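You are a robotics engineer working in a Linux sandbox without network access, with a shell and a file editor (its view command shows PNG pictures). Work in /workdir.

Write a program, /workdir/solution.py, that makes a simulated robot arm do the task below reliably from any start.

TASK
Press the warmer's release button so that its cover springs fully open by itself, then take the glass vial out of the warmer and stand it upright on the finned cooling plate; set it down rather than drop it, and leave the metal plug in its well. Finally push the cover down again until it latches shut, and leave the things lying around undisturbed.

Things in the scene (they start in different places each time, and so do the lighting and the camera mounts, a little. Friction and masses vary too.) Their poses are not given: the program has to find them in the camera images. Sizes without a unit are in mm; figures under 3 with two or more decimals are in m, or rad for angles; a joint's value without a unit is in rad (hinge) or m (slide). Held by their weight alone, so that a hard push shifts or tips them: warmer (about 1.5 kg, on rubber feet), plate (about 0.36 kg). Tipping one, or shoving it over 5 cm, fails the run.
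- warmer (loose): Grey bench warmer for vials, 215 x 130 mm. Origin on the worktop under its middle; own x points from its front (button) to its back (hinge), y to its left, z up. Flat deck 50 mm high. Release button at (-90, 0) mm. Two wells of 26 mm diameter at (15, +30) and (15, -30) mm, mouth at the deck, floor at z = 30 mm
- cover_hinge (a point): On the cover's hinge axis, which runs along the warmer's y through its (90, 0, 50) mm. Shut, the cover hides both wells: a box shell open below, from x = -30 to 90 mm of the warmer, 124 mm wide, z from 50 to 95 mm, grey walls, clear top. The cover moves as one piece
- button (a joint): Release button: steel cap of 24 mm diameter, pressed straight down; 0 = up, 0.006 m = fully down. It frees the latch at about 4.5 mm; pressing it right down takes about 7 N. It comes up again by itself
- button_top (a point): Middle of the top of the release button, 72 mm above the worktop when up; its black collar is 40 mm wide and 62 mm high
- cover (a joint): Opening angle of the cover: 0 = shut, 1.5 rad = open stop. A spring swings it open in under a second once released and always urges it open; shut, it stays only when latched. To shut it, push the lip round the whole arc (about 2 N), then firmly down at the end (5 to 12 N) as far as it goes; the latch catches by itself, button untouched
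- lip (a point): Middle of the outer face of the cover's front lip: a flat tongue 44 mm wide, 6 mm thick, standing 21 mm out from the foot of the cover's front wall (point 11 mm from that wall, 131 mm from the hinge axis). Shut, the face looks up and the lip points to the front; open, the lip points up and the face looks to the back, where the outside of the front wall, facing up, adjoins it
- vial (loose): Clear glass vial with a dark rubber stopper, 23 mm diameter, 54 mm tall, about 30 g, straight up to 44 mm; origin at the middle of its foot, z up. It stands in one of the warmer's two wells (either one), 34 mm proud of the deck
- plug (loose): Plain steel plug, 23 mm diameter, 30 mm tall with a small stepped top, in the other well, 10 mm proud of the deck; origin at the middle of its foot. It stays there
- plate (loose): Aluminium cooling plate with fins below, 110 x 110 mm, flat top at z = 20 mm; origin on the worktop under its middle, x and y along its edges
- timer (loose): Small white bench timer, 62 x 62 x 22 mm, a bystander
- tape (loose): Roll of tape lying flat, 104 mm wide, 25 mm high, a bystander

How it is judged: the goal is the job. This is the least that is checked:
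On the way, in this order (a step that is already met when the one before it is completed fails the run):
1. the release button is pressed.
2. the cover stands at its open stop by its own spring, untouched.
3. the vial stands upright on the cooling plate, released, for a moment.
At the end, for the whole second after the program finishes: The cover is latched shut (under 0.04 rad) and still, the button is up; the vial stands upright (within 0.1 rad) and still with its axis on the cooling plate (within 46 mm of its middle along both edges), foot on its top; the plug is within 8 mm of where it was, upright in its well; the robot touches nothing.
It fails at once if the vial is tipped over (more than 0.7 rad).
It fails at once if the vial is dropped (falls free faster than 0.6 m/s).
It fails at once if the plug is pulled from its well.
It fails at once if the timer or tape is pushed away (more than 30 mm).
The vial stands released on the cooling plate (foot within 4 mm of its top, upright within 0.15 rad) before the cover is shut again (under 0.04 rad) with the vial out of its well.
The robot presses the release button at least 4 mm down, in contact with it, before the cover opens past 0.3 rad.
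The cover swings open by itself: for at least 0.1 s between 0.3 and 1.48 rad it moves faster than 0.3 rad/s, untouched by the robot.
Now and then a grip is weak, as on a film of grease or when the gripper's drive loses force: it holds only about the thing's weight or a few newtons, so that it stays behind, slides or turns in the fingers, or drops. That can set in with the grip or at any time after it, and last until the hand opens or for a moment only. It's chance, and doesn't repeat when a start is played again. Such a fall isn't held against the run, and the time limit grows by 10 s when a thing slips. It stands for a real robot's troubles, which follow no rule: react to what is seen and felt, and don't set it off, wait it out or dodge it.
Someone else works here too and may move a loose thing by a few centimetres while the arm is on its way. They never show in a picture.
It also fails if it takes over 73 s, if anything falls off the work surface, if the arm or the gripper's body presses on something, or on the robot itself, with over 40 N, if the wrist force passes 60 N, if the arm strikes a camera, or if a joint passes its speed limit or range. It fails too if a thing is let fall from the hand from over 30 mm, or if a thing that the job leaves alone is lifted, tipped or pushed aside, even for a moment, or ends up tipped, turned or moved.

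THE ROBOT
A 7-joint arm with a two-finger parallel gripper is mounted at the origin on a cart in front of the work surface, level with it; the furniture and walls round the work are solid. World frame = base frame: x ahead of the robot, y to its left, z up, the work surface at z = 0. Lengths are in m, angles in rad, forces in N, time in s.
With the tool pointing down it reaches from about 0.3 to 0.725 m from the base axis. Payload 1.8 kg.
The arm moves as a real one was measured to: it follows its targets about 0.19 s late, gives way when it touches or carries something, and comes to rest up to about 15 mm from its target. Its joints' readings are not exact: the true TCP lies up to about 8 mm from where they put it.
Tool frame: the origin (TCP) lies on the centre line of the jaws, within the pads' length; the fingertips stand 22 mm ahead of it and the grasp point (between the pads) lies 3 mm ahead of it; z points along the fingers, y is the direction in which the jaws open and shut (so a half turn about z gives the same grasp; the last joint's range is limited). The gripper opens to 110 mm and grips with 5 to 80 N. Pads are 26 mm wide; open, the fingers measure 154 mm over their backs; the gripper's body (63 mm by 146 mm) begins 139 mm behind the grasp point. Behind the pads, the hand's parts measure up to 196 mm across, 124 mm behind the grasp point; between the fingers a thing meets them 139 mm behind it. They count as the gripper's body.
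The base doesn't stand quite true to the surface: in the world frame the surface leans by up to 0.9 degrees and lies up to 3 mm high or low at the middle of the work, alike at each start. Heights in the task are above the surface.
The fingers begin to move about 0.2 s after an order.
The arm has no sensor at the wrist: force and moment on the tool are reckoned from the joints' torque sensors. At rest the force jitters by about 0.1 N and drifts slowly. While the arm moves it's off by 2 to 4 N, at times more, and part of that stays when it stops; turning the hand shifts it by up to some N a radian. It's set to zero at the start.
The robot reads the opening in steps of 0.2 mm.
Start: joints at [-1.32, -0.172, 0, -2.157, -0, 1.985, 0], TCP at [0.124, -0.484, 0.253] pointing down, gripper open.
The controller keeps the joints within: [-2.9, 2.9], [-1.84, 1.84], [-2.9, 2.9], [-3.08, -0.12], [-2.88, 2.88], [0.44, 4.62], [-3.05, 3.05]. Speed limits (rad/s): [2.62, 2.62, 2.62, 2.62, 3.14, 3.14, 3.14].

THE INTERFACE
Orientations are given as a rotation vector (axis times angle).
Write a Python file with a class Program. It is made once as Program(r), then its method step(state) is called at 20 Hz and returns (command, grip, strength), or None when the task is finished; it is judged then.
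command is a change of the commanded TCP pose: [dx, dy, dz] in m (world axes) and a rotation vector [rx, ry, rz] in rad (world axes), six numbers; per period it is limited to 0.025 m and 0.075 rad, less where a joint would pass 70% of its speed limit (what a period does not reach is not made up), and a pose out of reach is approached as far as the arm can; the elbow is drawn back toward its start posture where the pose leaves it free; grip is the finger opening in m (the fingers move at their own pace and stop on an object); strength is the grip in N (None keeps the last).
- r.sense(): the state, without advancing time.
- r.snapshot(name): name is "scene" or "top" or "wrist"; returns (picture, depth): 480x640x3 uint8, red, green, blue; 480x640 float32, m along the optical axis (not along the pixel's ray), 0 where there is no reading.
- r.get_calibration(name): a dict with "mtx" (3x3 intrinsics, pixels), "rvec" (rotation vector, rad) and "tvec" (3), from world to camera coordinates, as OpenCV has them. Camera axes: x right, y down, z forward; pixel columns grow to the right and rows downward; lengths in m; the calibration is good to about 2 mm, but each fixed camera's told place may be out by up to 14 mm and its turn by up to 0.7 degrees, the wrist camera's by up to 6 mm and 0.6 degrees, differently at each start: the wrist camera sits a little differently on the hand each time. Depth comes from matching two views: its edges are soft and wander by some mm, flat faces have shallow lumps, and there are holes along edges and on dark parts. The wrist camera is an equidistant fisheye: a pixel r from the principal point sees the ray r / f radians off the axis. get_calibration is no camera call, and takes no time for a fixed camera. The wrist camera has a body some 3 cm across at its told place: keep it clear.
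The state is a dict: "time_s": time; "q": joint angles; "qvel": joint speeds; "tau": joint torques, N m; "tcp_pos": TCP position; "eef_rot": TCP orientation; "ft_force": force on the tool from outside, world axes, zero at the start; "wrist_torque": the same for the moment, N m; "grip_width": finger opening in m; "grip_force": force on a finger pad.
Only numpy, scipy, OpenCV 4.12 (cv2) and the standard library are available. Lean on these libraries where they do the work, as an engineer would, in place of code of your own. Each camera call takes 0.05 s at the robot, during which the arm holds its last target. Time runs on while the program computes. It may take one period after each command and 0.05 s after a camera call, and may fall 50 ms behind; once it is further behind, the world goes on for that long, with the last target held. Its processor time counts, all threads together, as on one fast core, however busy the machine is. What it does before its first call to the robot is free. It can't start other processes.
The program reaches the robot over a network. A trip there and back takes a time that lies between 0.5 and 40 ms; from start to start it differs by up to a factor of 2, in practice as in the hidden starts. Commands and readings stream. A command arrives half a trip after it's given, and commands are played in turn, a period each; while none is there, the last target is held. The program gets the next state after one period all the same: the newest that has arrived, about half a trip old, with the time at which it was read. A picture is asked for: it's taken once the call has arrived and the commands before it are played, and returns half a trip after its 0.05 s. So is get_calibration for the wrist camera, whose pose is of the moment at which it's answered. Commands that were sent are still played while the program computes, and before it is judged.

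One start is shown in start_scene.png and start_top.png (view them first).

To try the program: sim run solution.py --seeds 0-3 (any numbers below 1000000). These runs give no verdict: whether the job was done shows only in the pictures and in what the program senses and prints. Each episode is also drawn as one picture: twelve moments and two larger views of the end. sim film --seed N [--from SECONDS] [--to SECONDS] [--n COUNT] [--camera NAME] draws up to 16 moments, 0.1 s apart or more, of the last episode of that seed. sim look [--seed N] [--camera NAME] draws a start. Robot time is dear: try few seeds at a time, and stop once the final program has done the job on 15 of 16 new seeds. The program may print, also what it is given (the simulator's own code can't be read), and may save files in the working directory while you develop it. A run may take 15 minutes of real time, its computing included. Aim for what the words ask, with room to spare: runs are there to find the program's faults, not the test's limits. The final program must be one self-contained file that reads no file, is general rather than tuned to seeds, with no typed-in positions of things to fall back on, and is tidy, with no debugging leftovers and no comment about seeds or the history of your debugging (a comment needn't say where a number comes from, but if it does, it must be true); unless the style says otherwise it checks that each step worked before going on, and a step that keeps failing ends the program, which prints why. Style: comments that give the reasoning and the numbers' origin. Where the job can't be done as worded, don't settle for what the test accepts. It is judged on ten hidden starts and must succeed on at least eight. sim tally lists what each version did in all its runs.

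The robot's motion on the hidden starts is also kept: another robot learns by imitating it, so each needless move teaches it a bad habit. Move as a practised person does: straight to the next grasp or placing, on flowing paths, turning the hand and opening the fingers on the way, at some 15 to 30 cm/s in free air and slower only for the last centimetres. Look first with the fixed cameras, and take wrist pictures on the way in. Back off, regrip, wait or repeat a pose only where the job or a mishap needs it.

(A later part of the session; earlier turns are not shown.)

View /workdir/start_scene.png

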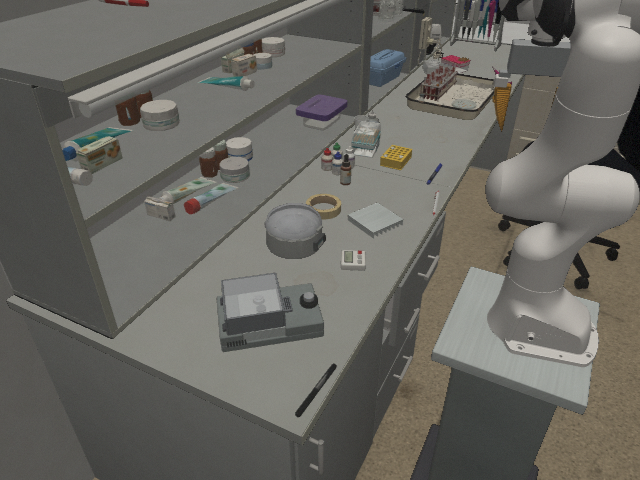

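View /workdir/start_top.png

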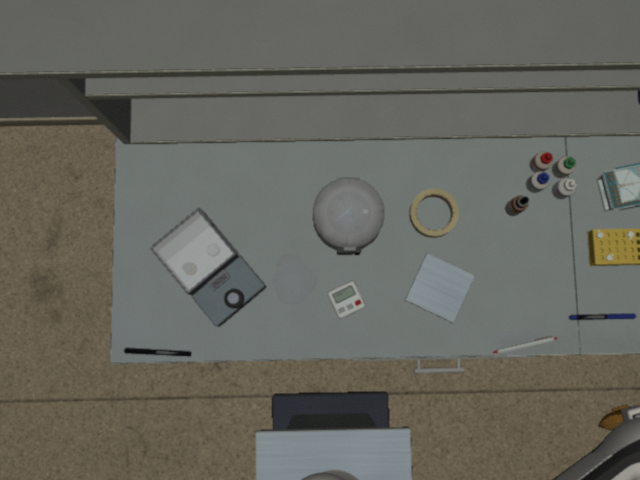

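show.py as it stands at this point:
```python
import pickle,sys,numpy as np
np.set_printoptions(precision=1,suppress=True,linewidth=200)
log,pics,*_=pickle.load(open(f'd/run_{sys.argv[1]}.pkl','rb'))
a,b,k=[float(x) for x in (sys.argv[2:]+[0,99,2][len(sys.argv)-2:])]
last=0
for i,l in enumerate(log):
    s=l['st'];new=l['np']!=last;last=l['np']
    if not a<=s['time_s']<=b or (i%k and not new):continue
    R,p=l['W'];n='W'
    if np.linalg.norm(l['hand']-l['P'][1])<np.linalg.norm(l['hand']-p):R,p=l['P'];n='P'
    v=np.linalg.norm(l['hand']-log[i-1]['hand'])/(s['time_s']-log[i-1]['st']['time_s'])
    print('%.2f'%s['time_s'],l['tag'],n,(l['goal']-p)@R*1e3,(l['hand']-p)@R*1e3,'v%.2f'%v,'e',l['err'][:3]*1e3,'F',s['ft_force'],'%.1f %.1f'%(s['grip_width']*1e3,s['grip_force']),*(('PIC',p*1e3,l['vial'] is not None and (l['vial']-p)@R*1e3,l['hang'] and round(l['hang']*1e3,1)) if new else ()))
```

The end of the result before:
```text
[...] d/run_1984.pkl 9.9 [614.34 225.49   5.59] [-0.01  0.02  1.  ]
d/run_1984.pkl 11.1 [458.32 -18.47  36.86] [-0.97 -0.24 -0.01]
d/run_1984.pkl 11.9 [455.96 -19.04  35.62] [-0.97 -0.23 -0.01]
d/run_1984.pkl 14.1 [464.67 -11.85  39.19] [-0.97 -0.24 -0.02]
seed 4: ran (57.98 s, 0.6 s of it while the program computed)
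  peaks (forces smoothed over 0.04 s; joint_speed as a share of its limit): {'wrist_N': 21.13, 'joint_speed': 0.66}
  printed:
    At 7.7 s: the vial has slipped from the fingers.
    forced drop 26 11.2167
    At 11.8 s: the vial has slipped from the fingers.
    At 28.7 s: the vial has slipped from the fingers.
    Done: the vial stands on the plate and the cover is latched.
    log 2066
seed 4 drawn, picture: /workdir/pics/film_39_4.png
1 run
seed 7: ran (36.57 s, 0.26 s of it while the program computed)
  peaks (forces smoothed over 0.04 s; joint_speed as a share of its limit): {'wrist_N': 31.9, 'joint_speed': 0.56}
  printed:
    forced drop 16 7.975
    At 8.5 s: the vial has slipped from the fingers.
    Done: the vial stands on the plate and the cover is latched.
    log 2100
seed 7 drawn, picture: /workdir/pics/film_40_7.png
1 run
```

```bash
cd /workdir; python3 show.py 2066 6.5 9 2 | cut -c1-220; python3 show.py 2066 9 58 10 | cut -c1-220; sim film --seed 4 --from 12 --to 30 --n 16
```

View /workdir/pics/film_40_7.png

```text
6.52 move_vial/pick_standing/pick/glide W [ 14.7 -29.2  66.3] [  6.8 -24.7  74.2] v0.08 e [-2.1  1.2 -3.1] F [7.4 0.6 1.4] 51.9 0.0
6.62 move_vial/pick_standing/pick/glide W [ 14.8 -29.6  62.4] [  9.1 -24.7  69.3] v0.05 e [-3.7  1.4 -2.9] F [ 8.3 -1.2  1. ] 51.9 0.0
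6.72 move_vial/pick_standing/pick/glide W [ 14.8 -29.8  59.3] [ 12.8 -26.2  67.1] v0.05 e [-3.8  1.9 -2.8] F [ 8.7  0.  -0.5] 51.9 0.0
6.82 move_vial/pick_standing/pick/glide W [ 14.9 -29.9  58.3] [ 16.2 -28.2  65.7] v0.04 e [-3.   2.4 -2.3] F [8.7 1.6 0.4] 51.9 0.0
6.92 move_vial/pick_standing/pick/grip/wait W [ 14.9 -29.9  58.3] [ 18.  -29.8  63.8] v0.03 e [-2.1  2.6 -1.3] F [ 8.3 -0.1  1. ] 51.9 0.0
7.02 move_vial/pick_standing/pick/grip/wait W [ 14.9 -29.9  58.3] [ 17.8 -30.6  61.7] v0.02 e [-1.8  2.6 -0.4] F [7.3 0.5 1. ] 51.9 0.0
7.12 move_vial/pick_standing/pick/grip/wait W [ 14.9 -29.9  58.3] [ 17.  -30.7  59.9] v0.02 e [-1.7  2.5 -0.1] F [8.5 0.1 0.7] 47.2 0.0
7.22 move_vial/carry/glide W [ 14.9 -29.9  60.3] [ 16.6 -30.5  58.6] v0.01 e [-1.7  2.5 -0.1] F [ 8.2 -0.7  5.6] 20.1 25.0
7.32 move_vial/carry/glide W [ 14.9 -29.9  70.3] [ 17.2 -30.5  58.7] v0.00 e [-1.7  2.5 -0.1] F [9.1 0.5 3.1] 20.1 25.0
7.42 move_vial/carry/glide W [ 14.9 -29.9  88.3] [ 17.3 -30.6  58.9] v0.00 e [-1.7  2.5 -0.1] F [ 9.1  1.  -0.1] 20.5 7.4
7.52 move_vial/carry/glide W [ 14.8 -30.1 111.1] [ 18.5 -31.4  61.6] v0.05 e [-1.7  2.5 -0.1] F [ 6.5  1.4 -2.6] 21.5 3.4
7.62 move_vial/carry/glide W [ 12.  -33.4 128.4] [ 18.6 -33.2  71.7] v0.13 e [-1.7  2.5 -0.1] F [ 8.3  0.4 -2.9] 20.5 3.4
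7.72 move_vial/search/wait W [  9.3 -36.6 134.4] [ 17.1 -35.6  91.5] v0.22 e [-1.2  1.5 -1.5] F [ 8.1  1.  -1.5] 7.0 0.0
7.82 move_vial/search/wait W [  9.3 -36.6 134.4] [ 15.8 -39.3 115.3] v0.24 e [ 0.2 -0.2 -3. ] F [9.2 0.4 0.7] 0.8 0.0
7.92 move_vial/search/wait W [  9.3 -36.6 134.4] [ 14.1 -43.2 133.3] v0.16 e [ 2.9 -0.7 -2.9] F [6.5 0.9 2.3] 0.4 0.0
8.02 move_vial/search/rise/glide W [  9.4 -36.7 142. ] [ 12.9 -44.3 139.9] v0.04 e [ 5.4 -1.5 -1.6] F [7.4 0.3 1.2] 20.3 0.0
8.12 move_vial/search/rise/glide W [  9.5 -36.8 148.3] [ 10.9 -43.2 138.9] v0.03 e [ 5.4 -1.5 -1.6] F [ 8.4 -0.4 -0.5] 47.4 0.0
8.22 move_vial/search/rise/glide W [  9.5 -36.9 150. ] [  7.8 -41.4 138.3] v0.04 e [ 5.4 -1.5 -1.6] F [ 8.   2.  -0.9] 51.3 0.0
8.32 move_vial/search/rise/wait W [  9.5 -36.9 150. ] [  6.9 -40.3 140.5] v0.03 e [ 5.4 -1.5 -1.6] F [ 7.1  0.9 -0.2] 51.9 0.0
8.42 move_vial/search/rise/wait W [  9.5 -36.9 150. ] [  8.  -39.9 143.5] v0.03 e [ 5.4 -1.5 -1.6] F [ 8.1  0.3 -0.6] 51.9 0.0
8.52 move_vial/search/wait W [ 10.4 -36.9 150.9] [  9.9 -39.9 145.8] v0.01 e [ 5.9 -2.5 -3.9] F [ 7.9  0.5 -0.7] 51.9 0.0 PIC [514.1 236.6   3.9] [ 15.4 -31.5  30.2] 28.0
8.68 move_vial/search/wait W [ 10.4 -36.9 150.9] [  9.7 -39.6 146.1] v0.00 e [ 5.9 -3.2 -4.9] F [ 8.4 -0.8 -1. ] 51.9 0.0
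8.78 move_vial/search/wait W [ 10.4 -36.9 150.9] [  9.5 -39.1 146.5] v0.01 e [ 5.8 -3.8 -5.9] F [ 7.6 -1.2 -0.4] 51.9 0.0
8.83 move_vial/pick_standing/pick/glide W [ 11.6 -34.4 150.2] [  9.5 -37.6 146.8] v0.01 e [ 5.8 -4.  -6.3] F [ 7.3 -2.8 -1.1] 51.9 0.0 PIC [514.7 235.5   4.1] [ 15.4 -30.4  30. ] 28.0
9.00 move_vial/pick_standing/pick/glide W [ 13.  -32.9 147.5] [ 10.  -36.7 148.5] v0.01 e [ 5.9 -4.1 -6.5] F [ 7.8 -0.8 -0.9] 51.9 0.0
9.20 move_vial/pick_standing/pick/glide W [ 15.4 -30.4 116.6] [ 10.7 -35.1 149.1] v0.02 e [ 5.9 -5.  -6.8] F [ 7.3 -0.1  1.5] 51.9 0.0
9.50 move_vial/pick_standing/pick/glide W [ 15.2 -30.2  75.5] [ 13.9 -26.6 114.4] v0.18 e [ 4.4 -3.6 -2.9] F [ 6.9  0.4 -0.3] 51.9 0.0 PIC [514.6 235.6   5.5] [ 15.4 -29.4  30.3] 28.0
9.77 move_vial/pick_standing/pick/glide W [ 15.4 -29.5  65.3] [ 13.6 -26.8  75.6] v0.09 e [ 2.9 -2.2 -4.1] F [ 7.9  0.8 -0.4] 51.9 0.0
10.27 move_vial/pick_standing/pick/grip/wait W [ 15.4 -29.4  58.2] [ 14.7 -27.4  62.6] v0.01 e [ 0.9 -0.8 -0.8] F [6.9 0.2 1.1] 51.9 0.0
10.77 move_vial/carry/glide W [ 15.3 -29.5 111. ] [ 15.4 -28.   63.2] v0.03 e [ 0.6 -0.6 -0.4] F [ 6.1  0.4 -1.7] 18.1 25.0
11.27 move_vial/carry/glide W [-38.6 -92.7 142.9] [  4.5 -48.  146. ] v0.16 e [ 2.2 -1.5 -0.9] F [8.8 1.9 1.3] 18.1 25.0
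11.77 move_vial/search/wait W [-120.  -188.8  142.2] [ -90.2 -153.8  138.9] v0.29 e [ 5.3 -5.3 -2.1] F [ 7.4  0.  -0.1] 8.2 0.0
12.27 move_vial/search/rise/glide P [-139.8  136.8  161.6] [-142.2  134.7  152.1] v0.04 e [ 6.7 -8.6 -2.8] F [ 6.5 -1.1 -1.4] 51.3 0.0
12.57 move_vial/search/swing P [-140.7  135.4  162.6] [-144.5  139.6  160.7] v0.02 e [ 6.9 -6.5 -3.5] F [ 5.3 -0.6 -0.6] 51.9 0.0 PIC [ 440.7 -175.7    0. ] [-173.2  169.     0.6] 28.0
12.89 move_vial/search/swing P [-158.1  108.1  181.1] [-143.2  138.6  161.2] v0.01 e [ 6.9 -4.2 -3.9] F [ 6.8  0.5 -1.1] 51.9 0.0
13.39 move_vial/search/wait P [-176.3   79.3  200.7] [-172.1   93.5  201.2] v0.10 e [ 6.2 -1.4 -0.6] F [ 7.3 -0.1  0.8] 51.9 0.0
13.49 move_vial/search/wait P [-176.3   79.3  200.7] [-174.7   88.9  204. ] v0.05 e [ 7.7 -0.7  0.4] F [ 7.  -0.9  0.7] 51.9 0.0 PIC [ 440.7 -175.7    0. ] [-199.4  156.    17. ] 28.0
13.82 move_vial/pick_lying/pick/swing P [-186.1   82.3  195.3] [-187.3   80.6  192.9] v0.01 e [ 7.   0.5 -0.8] F [ 8.  -1.2 -0.5] 51.9 0.0 PIC [ 459.1 -184.1    8.4] [-207.2  157.5   11.8] 28.0
14.14 move_vial/pick_lying/pick/swing P [-205.2  117.8  195.5] [-187.7   80.7  192.8] v0.01 e [ 6.2  0.7 -2.2] F [ 7.3 -2.1  0.8] 51.9 0.0
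14.64 move_vial/pick_lying/pick/glide W [-126.2 -119.2  145.6] [-133.3 -112.2  191.5] v0.11 e [-0.4 -1.2 -3. ] F [5.6 1.1 1.7] 51.9 0.0
15.14 move_vial/pick_lying/pick/glide W [-126.2 -119.2   50.1] [-124.2 -119.5   91. ] v0.21 e [ 3.6  1.9 -5.2] F [ 7.7 -0.2  0.1] 51.9 0.0
15.39 move_vial/pick_lying/pick/glide W [-125.8 -118.4   20.4] [-127.3 -118.8   49. ] v0.13 e [ 2.4  1.7 -5.6] F [ 6.  -0.5  0.1] 51.9 0.0 PIC [510.5 232.1   3. ] [-101.1 -120.1   12.5] 28.0
15.71 move_vial/pick_lying/pick/glide W [-125.  -116.7    8.6] [-127.4 -118.6   23.5] v0.05 e [ 1.   1.2 -2.9] F [ 6.6 -0.2  1. ] 51.9 0.0
16.21 move_vial/pick_lying/pick/grip/wait W [-124.8 -116.4    4.5] [-126.5 -118.     5.8] v0.01 e [ 0.4 -1.4  0.4] F [ 4.9 -0.1 -0.1] 51.9 0.0
16.71 move_vial/carry/glide W [-125.2 -117.2   69.3] [-124.5 -117.4   11. ] v0.07 e [ 0.4 -1.4  0.4] F [ 8.1 -1.3 -2.7] 19.1 25.0
17.21 move_vial/carry/glide W [-161.6 -195.3   98.3] [-130.7 -138.1  101.2] v0.16 e [ 3.8  0.1 -2.6] F [6.5 0.8 0.8] 19.1 25.0
17.66 move_vial/carry/glide P [-27.   20.2  95.7] [-98.4  55.4  98.7] v0.27 e [ 5.4  1.5 -2. ] F [ 5.9  0.2 -0.8] 19.1 25.0 PIC [ 458.4 -183.1    7.1] [-210.7  157.2   13.9] -8.0
17.77 move_vial/carry/glide P [-19.3  15.5  94.7] [-72.   39.   98.1] v0.27 e [ 4.9  0.9 -2.2] F [ 4.3 -1.4 -0.4] 19.1 25.0
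18.23 move_vial/carry/glide P [ 2.6  4.5 66.6] [-3.6  3.8 88.9] v0.10 e [ 1.5  4.8 -1.9] F [ 5.6 -0.4  0.3] 19.1 25.0 PIC [ 455.2 -185.5    6.8] [-209.3  163.3   14.4] -8.0
18.33 move_vial/carry/glide P [ 2.6  3.6 63.7] [ 0.1  0.1 81.7] v0.08 e [ 0.6  4.5 -2.1] F [ 7.5 -1.7 -0.5] 19.1 25.0
18.83 move_vial/turn_upright/swing P [ 2.3  2.  52.5] [ 6.9 -0.2 54.6] v0.02 e [-1.7  0.6 -1. ] F [4.5 0.1 1.2] 19.1 25.0
19.33 move_vial/turn_upright/swing P [ 0.9  2.2 45.4] [ 3.3  2.6 49.5] v0.02 e [-0.4 -2.  -1.1] F [ 5.  -1.4  0.1] 19.1 25.0
19.83 move_vial/turn_upright/swing P [-0.8  2.4 36.2] [-0.8  1.9 43.3] v0.02 e [-0.6 -2.2 -0.2] F [ 8.  -0.1  2. ] 19.1 25.0
20.33 move_vial/turn_upright/swing P [-1.7  2.5 31.5] [-2.5  2.2 33.9] v0.02 e [-1.3 -1.3  0.8] F [10.2  3.2  0.5] 19.1 25.0
20.83 move_vial/turn_upright/touch_down/press P [-1.7  2.5 26.2] [-2.6  2.8 31.6] v0.00 e [-1.7 -0.7  0.8] F [8.4 2.6 1.1] 19.1 25.0
21.33 move_vial/turn_upright/wait P [-1.5  2.5 24.1] [ 0.5  4.7 24.4] v0.00 e [-1.7 -0.7  0.8] F [7.3 3.1 5.8] 19.1 25.0
21.83 move_vial/turn_upright/swing P [-2.   3.6 27.3] [-0.7  5.9 24.1] v0.03 e [ 0.1 -0.5  0.8] F [8.4 4.9 0.5] 33.0 0.0
22.33 move_vial/turn_upright/swing P [-3.4  6.6 36.7] [-12.8  -6.2  35.4] v0.06 e [-8.2  5.1  0.7] F [8.1 1.8 0.2] 33.0 0.0
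22.83 move_vial/turn_upright/swing P [-3.5  6.7 33.1] [-0.6  6.5 26.1] v0.08 e [-12.4  -2.3  -3.2] F [ 8.8 -0.4 -0.7] 33.0 0.0
23.33 move_vial/turn_upright/wait P [-3.5  6.7 33.1] [ 1.  11.6 29.4] v0.03 e [-5.   1.6 -8.5] F [7.3 0.4 0.4] 33.0 0.0
23.83 move_vial/turn_upright/grip/wait P [-3.5  6.7 33.1] [ 0.9 13.  35.9] v0.02 e [ 2.1 -1.6 -6.9] F [8.3 0.4 1.2] 33.0 0.0
24.33 move_vial/turn_upright/swing P [-3.5  6.7 68.1] [-0.3 12.8 43.4] v0.05 e [ 2.7 -1.3 -6.5] F [ 6.7  2.7 -2.9] 10.9 24.7
24.83 move_vial/turn_upright/swing P [-3.5  6.7 68.1] [ 3.7 13.  70.5] v0.02 e [ 2.7 -1.3 -6.5] F [ 8.1 -0.2 -0.9] 10.9 24.7
25.33 move_vial/turn_upright/swing P [-3.5  6.7 68.1] [-1.9  9.6 68.1] v0.01 e [ 9.1 -1.6 -5.3] F [ 8.9 -2.  -2.3] 10.9 24.7
25.83 move_vial/turn_upright/swing P [-3.5  6.7 68.1] [-3.7  5.4 67.7] v0.00 e [ 8.5 -1.9 -5.5] F [ 8.4 -1.6 -3. ] 10.9 24.7
26.33 move_vial/turn_upright/swing P [-3.4  6.3 67.7] [-4.9  6.4 67.3] v0.00 e [ 7.5 -0.9 -6.3] F [ 3.6 -1.3 -4.9] 10.9 24.7
26.83 move_vial/turn_upright/swing P [-2.8  2.3 63.9] [-4.7  5.5 67.1] v0.01 e [ 7.1  0.8 -6.5] F [ 3.9 -1.  -4.2] 10.9 24.7
27.33 move_vial/turn_upright/swing P [-2.  -3.4 58.6] [-1.4 -2.1 65.8] v0.02 e [ 6.6 -0.1 -3.2] F [ 1.5  1.  -2.7] 10.9 24.7
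27.83 move_vial/turn_upright/swing P [-1.6 -6.6 55.5] [-4.6 -6.4 57.2] v0.01 e [ 4.5  0.3 -1.7] F [ 1.5  2.3 -0.9] 10.9 24.7
28.33 move_vial/turn_upright/swing P [-1.6 -6.8 42.4] [-6.  -6.8 54.4] v0.02 e [ 2.9  3.6 -1.2] F [ 0.9  1.4 -0.5] 10.9 24.7
28.83 move_vial/search/wait P [-1.6 -6.8 42.4] [-3.7 -7.  43.7] v0.01 e [0.9 6.6 0.8] F [-0.5  1.7 -1.5] 10.9 24.7
29.33 move_vial/search/rise/glide P [ -0.2  -6.6 107.2] [ 1.8 -7.1 50.3] v0.08 e [1.  6.7 1.3] F [-0.3  2.4 -4.3] 51.9 0.0
29.83 move_vial/search/rise/wait P [  0.5  -6.5 143.2] [  7.6  -5.3 142.2] v0.09 e [ 5.2  0.5 -0.6] F [ 1.2  2.6 -1.1] 51.9 0.0
30.03 move_vial/search/swing P [  0.5  -6.6 143.3] [  5.2  -4.7 145.2] v0.02 e [ 7.3 -0.8 -0.1] F [ 0.5  2.7 -2. ] 51.9 0.0 PIC [ 455.2 -185.5    6.8] [-14.7  23.3  32.1] 14.2
30.40 move_vial/search/swing P [ -3.6  -9.4 147.2] [ -0.1  -7.2 142. ] v0.03 e [ 7.2 -0.8 -0.5] F [ 0.3  2.  -3.1] 51.9 0.0
30.90 move_vial/search/swing P [-20.7 -21.3 163.7] [ -9.6 -13.9 148.3] v0.05 e [ 3.   0.7 -6. ] F [ 0.1  0.6 -2.8] 51.9 0.0
31.40 move_vial/search/swing P [-41.1 -35.5 183.4] [-25.9 -20.3 178.2] v0.05 e [ 6.4  3.  -0.3] F [ 3.6 -1.  -1.6] 51.9 0.0
31.90 move_vial/search/swing P [-52.2 -43.2 194.1] [-47.1 -37.6 188. ] v0.06 e [9.6 5.3 1.3] F [ 5.1 -1.9  0.2] 51.9 0.0
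32.35 move_vial/search/wait P [-52.6 -43.4 194.4] [-55.  -47.1 193.2] v0.01 e [ 5.9  5.9 -0. ] F [ 4.8  0.7 -2.6] 51.9 0.0 PIC [ 455.2 -185.5    6.8] [-26.7  22.2  31. ] 14.2
32.52 move_vial/search/wait P [-52.6 -43.4 194.4] [-54.3 -47.8 193.6] v0.01 e [ 5.2  5.6 -0.2] F [ 4.5  0.1 -2.4] 51.9 0.0
32.67 move_vial/pick_lying/pick/swing P [-52.5 -40.5 194.6] [-54.6 -46.6 193.9] v0.00 e [ 3.3  5.2 -0.5] F [ 4.7  0.4 -1.6] 51.9 0.0 PIC [ 453.4 -187.9    6.5] [-28.2  24.9  31.3] 14.2
33.14 move_vial/pick_lying/pick/swing P [-25.5  23.8 194.1] [-53.  -35.2 195.3] v0.11 e [ 0.9  3.9 -1.8] F [ 4.6 -2.1 -0.2] 51.9 0.0
33.64 move_vial/pick_lying/pick/glide P [-16.3  45.8 153.9] [-24.7  43.8 191. ] v0.10 e [-1.1  6.2 -1.4] F [ 6.5 -0.5  0.7] 51.9 0.0
34.14 move_vial/pick_lying/pick/glide P [-16.3  45.8  62.3] [-11.6  47.2 100. ] v0.21 e [ 4.3  3.1 -5.6] F [ 6.5 -1.8  1.1] 51.9 0.0
34.34 move_vial/pick_lying/pick/glide P [-16.3  46.5  39.7] [-15.9  45.4  66.3] v0.14 e [ 3.5  3.  -6.2] F [ 6.6 -0.2 -0.4] 51.9 0.0 PIC [ 453.4 -187.9    6.5] [-28.7  27.8  32.2] 14.2
34.76 move_vial/pick_lying/pick/glide P [-16.3  48.1  26.6] [-16.6  46.1  41. ] v0.04 e [ 1.6  3.2 -1.7] F [ 6.2 -1.4 -0.3] 51.9 0.0
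35.26 move_vial/pick_lying/pick/grip/wait P [-16.3  48.3  24.3] [-17.5  47.2  24.5] v0.01 e [0.6 3.5 0.4] F [ 6.2 -0.7  1. ] 47.2 0.0
35.71 move_vial/carry/glide P [-15.4  45.3  89.5] [-15.2  47.9  30.5] v0.07 e [0.6 3.5 0.4] F [ 6.2 -0.9 -1.9] 19.1 25.0 PIC [ 453.4 -187.9    6.5] [-28.7  27.8  32.2] -8.0
35.83 move_vial/carry/glide P [-14.6  42.9  94.2] [-14.5  46.6  48.1] v0.15 e [0.6 3.5 0.4] F [ 5.9 -0.8 -2.4] 19.1 25.0
36.33 move_vial/carry/glide P [-1.8 -1.7 83.7] [ -0.8  16.9 100.4] v0.14 e [ 4.  -0.4 -1.9] F [ 5.2 -0.1  0.9] 19.1 25.0
36.52 move_vial/carry/glide P [-2.4 -2.7 63.9] [ 1.1 -7.3 89.5] v0.10 e [ 5.3 -4.  -3.4] F [ 3.6 -0.7  0.7] 19.1 25.0 PIC [ 454.9 -187.1    6.5] [-29.2  26.   32.1] -8.0
36.89 move_vial/carry/glide P [-2.5 -1.8 53.5] [-4.7 -8.7 62.5] v0.05 e [-0.3 -5.4 -1.3] F [ 4.9 -0.7 -0.1] 19.1 25.0
37.39 move_vial/turn_upright/swing P [-2.3 -1.1 49.6] [-3.2 -2.8 54.2] v0.01 e [-2.6 -5.8 -0.2] F [ 4.3  0.3 -1. ] 19.1 25.0
37.89 move_vial/turn_upright/swing P [-2.   0.7 40.6] [-3.3 -0.4 46.5] v0.02 e [-2.7 -5.6  0.9] F [ 2.1 -1.   0.4] 19.1 25.0
38.39 move_vial/turn_upright/swing P [-1.8  2.2 33. ] [-4.2  2.2 36.7] v0.02 e [-2.8 -3.7  0.3] F [1.  1.1 0.5] 19.1 25.0
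38.89 move_vial/turn_upright/wait P [-1.7  2.5 31.5] [-3.1  1.9 31.7] v0.00 e [-3.5 -2.3  0.2] F [-0.4  5.  -1.3] 19.1 25.0
39.39 move_vial/turn_upright/touch_down/press P [-1.7  2.5 17.5] [-1.6  2.9 27.2] v0.03 e [-3.8 -2.1  0.2] F [0.7 5.  1.9] 19.1 25.0
39.89 move_vial/turn_upright/swing P [-1.6  2.5 23.6] [ 0.2  4.3 23.6] v0.00 e [-3.8 -2.1  0.2] F [ 0.5  4.2 -0.3] 32.6 0.0
40.39 move_vial/turn_upright/swing P [-2.8  5.3 32.2] [-9.7  9.6 24.6] v0.07 e [-0.3  4.5 -0.3] F [ 2.   3.7 -0.2] 33.0 0.0
40.89 move_vial/turn_upright/swing P [-3.4  6.7 35.3] [-0.9 -6.7 37.4] v0.06 e [-13.9   0.5   1.7] F [-0.8  1.6 -2.1] 33.0 0.0
41.39 move_vial/turn_upright/wait P [-3.4  6.7 32.5] [-3.3 16.2 26.6] v0.01 e [-9.   0.6 -7.3] F [ 0.4  1.4 -2.5] 33.0 0.0
41.89 move_vial/turn_upright/wait P [-3.4  6.7 32.5] [ 5.  10.5 31.8] v0.02 e [ -2.2  -2.3 -10.1] F [ 0.5  1.  -1.3] 33.0 0.0
42.39 move_vial/turn_upright/swing P [-3.4  6.7 43.3] [-1.8 12.6 36.3] v0.01 e [ 2.2 -3.  -8.6] F [ 0.1  1.5 -1.8] 15.1 24.8
42.89 move_vial/turn_upright/swing P [-3.4  6.7 67.5] [ 3.9 14.5 66.8] v0.08 e [ 2.2 -3.  -8.6] F [ 0.6  2.7 -2.3] 15.1 24.8
43.39 move_vial/turn_upright/swing P [-3.4  6.7 67.5] [-0.7 13.1 71.2] v0.02 e [ 7.5 -2.3 -5.7] F [ 2.1  1.3 -2.8] 15.1 24.8
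43.89 move_vial/turn_upright/swing P [-3.4  6.7 67.5] [-3.7  7.4 69.9] v0.00 e [ 8.6 -1.4 -3.3] F [ 2.9  0.  -3.4] 15.1 24.8
44.39 move_vial/turn_upright/swing P [-3.4  6.7 67.5] [-5.3  6.9 70.6] v0.00 e [ 8.3  0.2 -0.4] F [ 5.1 -0.9 -4.4] 15.1 24.8
44.89 move_vial/turn_upright/swing P [-3.2  4.8 65.9] [-4.6  6.  69.3] v0.01 e [7.4 1.6 2.1] F [ 4.2 -0.9 -3.1] 15.1 24.8
45.39 move_vial/turn_upright/swing P [-2.7 -0.3 61.4] [-4.   1.8 66. ] v0.02 e [6.5 2.5 3.9] F [ 6.9 -0.7 -3. ] 15.1 24.8
45.89 move_vial/turn_upright/swing P [-2.3 -5.  57.3] [-3.8 -3.4 59.3] v0.01 e [5.3 3.1 4.2] F [8.5 0.8 0.2] 15.1 24.8
46.39 move_vial/turn_upright/swing P [-2.2 -6.2 52.3] [-3.4 -6.2 56.7] v0.00 e [4.4 4.1 4.1] F [8.  0.6 1. ] 15.1 24.8
46.89 move_vial/turn_upright/wait P [-2.2 -6.2 43.3] [-3.9 -7.6 44.6] v0.03 e [3.7 4.2 4.3] F [7.3 2.  1.8] 15.1 24.8
47.39 move_vial/set_down/touch_down/press P [-2.2 -6.2 27.5] [-3.8 -8.  36.5] v0.04 e [3.1 4.6 4. ] F [7.4 0.7 1.9] 15.1 24.8
47.89 move_vial/set_down/wait P [-2.  -6.2 28.4] [-4.  -7.6 28.8] v0.00 e [3.1 4.6 4. ] F [8.2 2.8 2.2] 19.9 1.6
48.29 shut_cover/swing P [-1.  -6.1 78.5] [-2.5 -8.4 33.5] v0.07 e [0.1 4.9 2.3] F [ 8.2  2.5 -3.4] 51.9 0.0 PIC [ 454.9 -187.1    6.5] [-6.  -3.7 15.3] 14.2
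48.46 shut_cover/swing P [-1.  -6.1 79.2] [ 0.3 -6.8 61.1] v0.19 e [ 0.2  4.4 -0.1] F [9.1 0.8 0.7] 51.9 0.0
48.96 shut_cover/swing P [-0.7 -6.1 92.7] [ 2.4 -7.2 78.8] v0.03 e [ 4.4 -1.7 -2.4] F [ 7.7 -0.8  0.7] 51.9 0.0
49.46 shut_cover/swing P [ -0.2  -6.1 115.4] [  3.    4.3 104.9] v0.09 e [ 9.6 -3.1 -4.5] F [ 6.9 -1.3  0.1] 51.9 0.0
49.96 shut_cover/swing P [  0.2  -6.  134. ] [ -9.1  -7.1 124.3] v0.03 e [ 8.   6.7 -0.9] F [ 6.2 -1.3  0.2] 51.9 0.0
50.46 shut_cover/glide P [ -0.3  -4.9 150.3] [  0.7 -13.  140.5] v0.03 e [0.3 6.4 0.4] F [ 5.4 -0.4 -1.3] 51.9 0.0
50.96 shut_cover/glide P [-55.1  80.8 211.6] [ -8.1  23.3 184. ] v0.26 e [ 1.  -0.8 -3.1] F [ 6.2 -3.5 -1.1] 51.9 0.0
51.46 shut_cover/glide P [-132.2  196.9  224.4] [-97.1 135.8 220.1] v0.26 e [ 5.9 -2.2 -4.3] F [ 5.4 -0.2 -0. ] 51.9 0.0
51.96 shut_cover/glide W [ 53.3 -89.1 226.9] [   0.8 -134.4  228. ] v0.32 e [ 2.2 -1.5 -3.4] F [ 6.7 -0.  -0.4] 4.8 0.0
52.26 shut_cover/glide W [ 96.4 -16.  221.1] [ 52.7 -70.5 226.2] v0.26 e [-0.7  0.3 -3.4] F [ 6.9 -2.4  0.7] 0.4 0.0 PIC [515.9 227.7   4. ] [-249.7 -334.3   12.5] 14.2
52.52 shut_cover/glide W [109.2  -0.2 213.2] [ 87.  -20.  220.8] v0.17 e [-2.6 -0.7 -4. ] F [ 6.4 -0.6 -0.4] 0.4 0.0
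53.02 shut_cover/glide W [110.3   0.  185.8] [112.2  -0.2 197.3] v0.06 e [-5.5  1.  -3.5] F [ 5.6 -0.   0.4] 0.4 0.0
53.52 shut_cover/glide W [ 61.2  -0.  177.6] [103.5  -0.1 179.5] v0.09 e [-3.5  0.5 -2.4] F [9.6 2.2 4. ] 0.4 0.9
54.02 shut_cover/glide W [ -5.5   0.  145.9] [ 32.5  -3.2 166.6] v0.16 e [ 6.7  4.4 -3.4] F [10.4  2.4  0.2] 0.4 0.8
54.52 shut_cover/glide W [-43.    0.   83.6] [-32.1  -3.2 118.5] v0.16 e [10.5  1.7 -3.5] F [9.  1.1 2.4] 0.4 0.6
55.02 shut_cover/press W [-46.7  -0.   45.6] [-52.9   0.8  66.3] v0.06 e [ 7.1 -0.3  0.3] F [ 7.7 -2.2  8.8] 0.4 5.2
55.52 shut_cover/rise/glide W [-46.9  -0.3  51.2] [-50.8   1.6  49.3] v0.06 e [ 7.1 -0.3  0.3] F [ 3.  -3.1 25.5] 0.4 14.6
56.02 shut_cover/rise/glide W [-46.3  -1.6 108.2] [-52.2  -0.4  79.6] v0.14 e [ 4.8 -1.2 -1.8] F [ 9.1  0.4 -1.3] 0.4 0.0
56.42  W [-47.2 -10.7 108.7] [-47.4 -12.2 109. ] v0.01 e [ 6.  -1.9 -3.6] F [ 9.  -0.  -1.7] 0.4 0.0 PIC [512.8 236.4   4.5] [-247.4 -345.9   14.1] 14.2
picture: /workdir/pics/part_2_4.png
```

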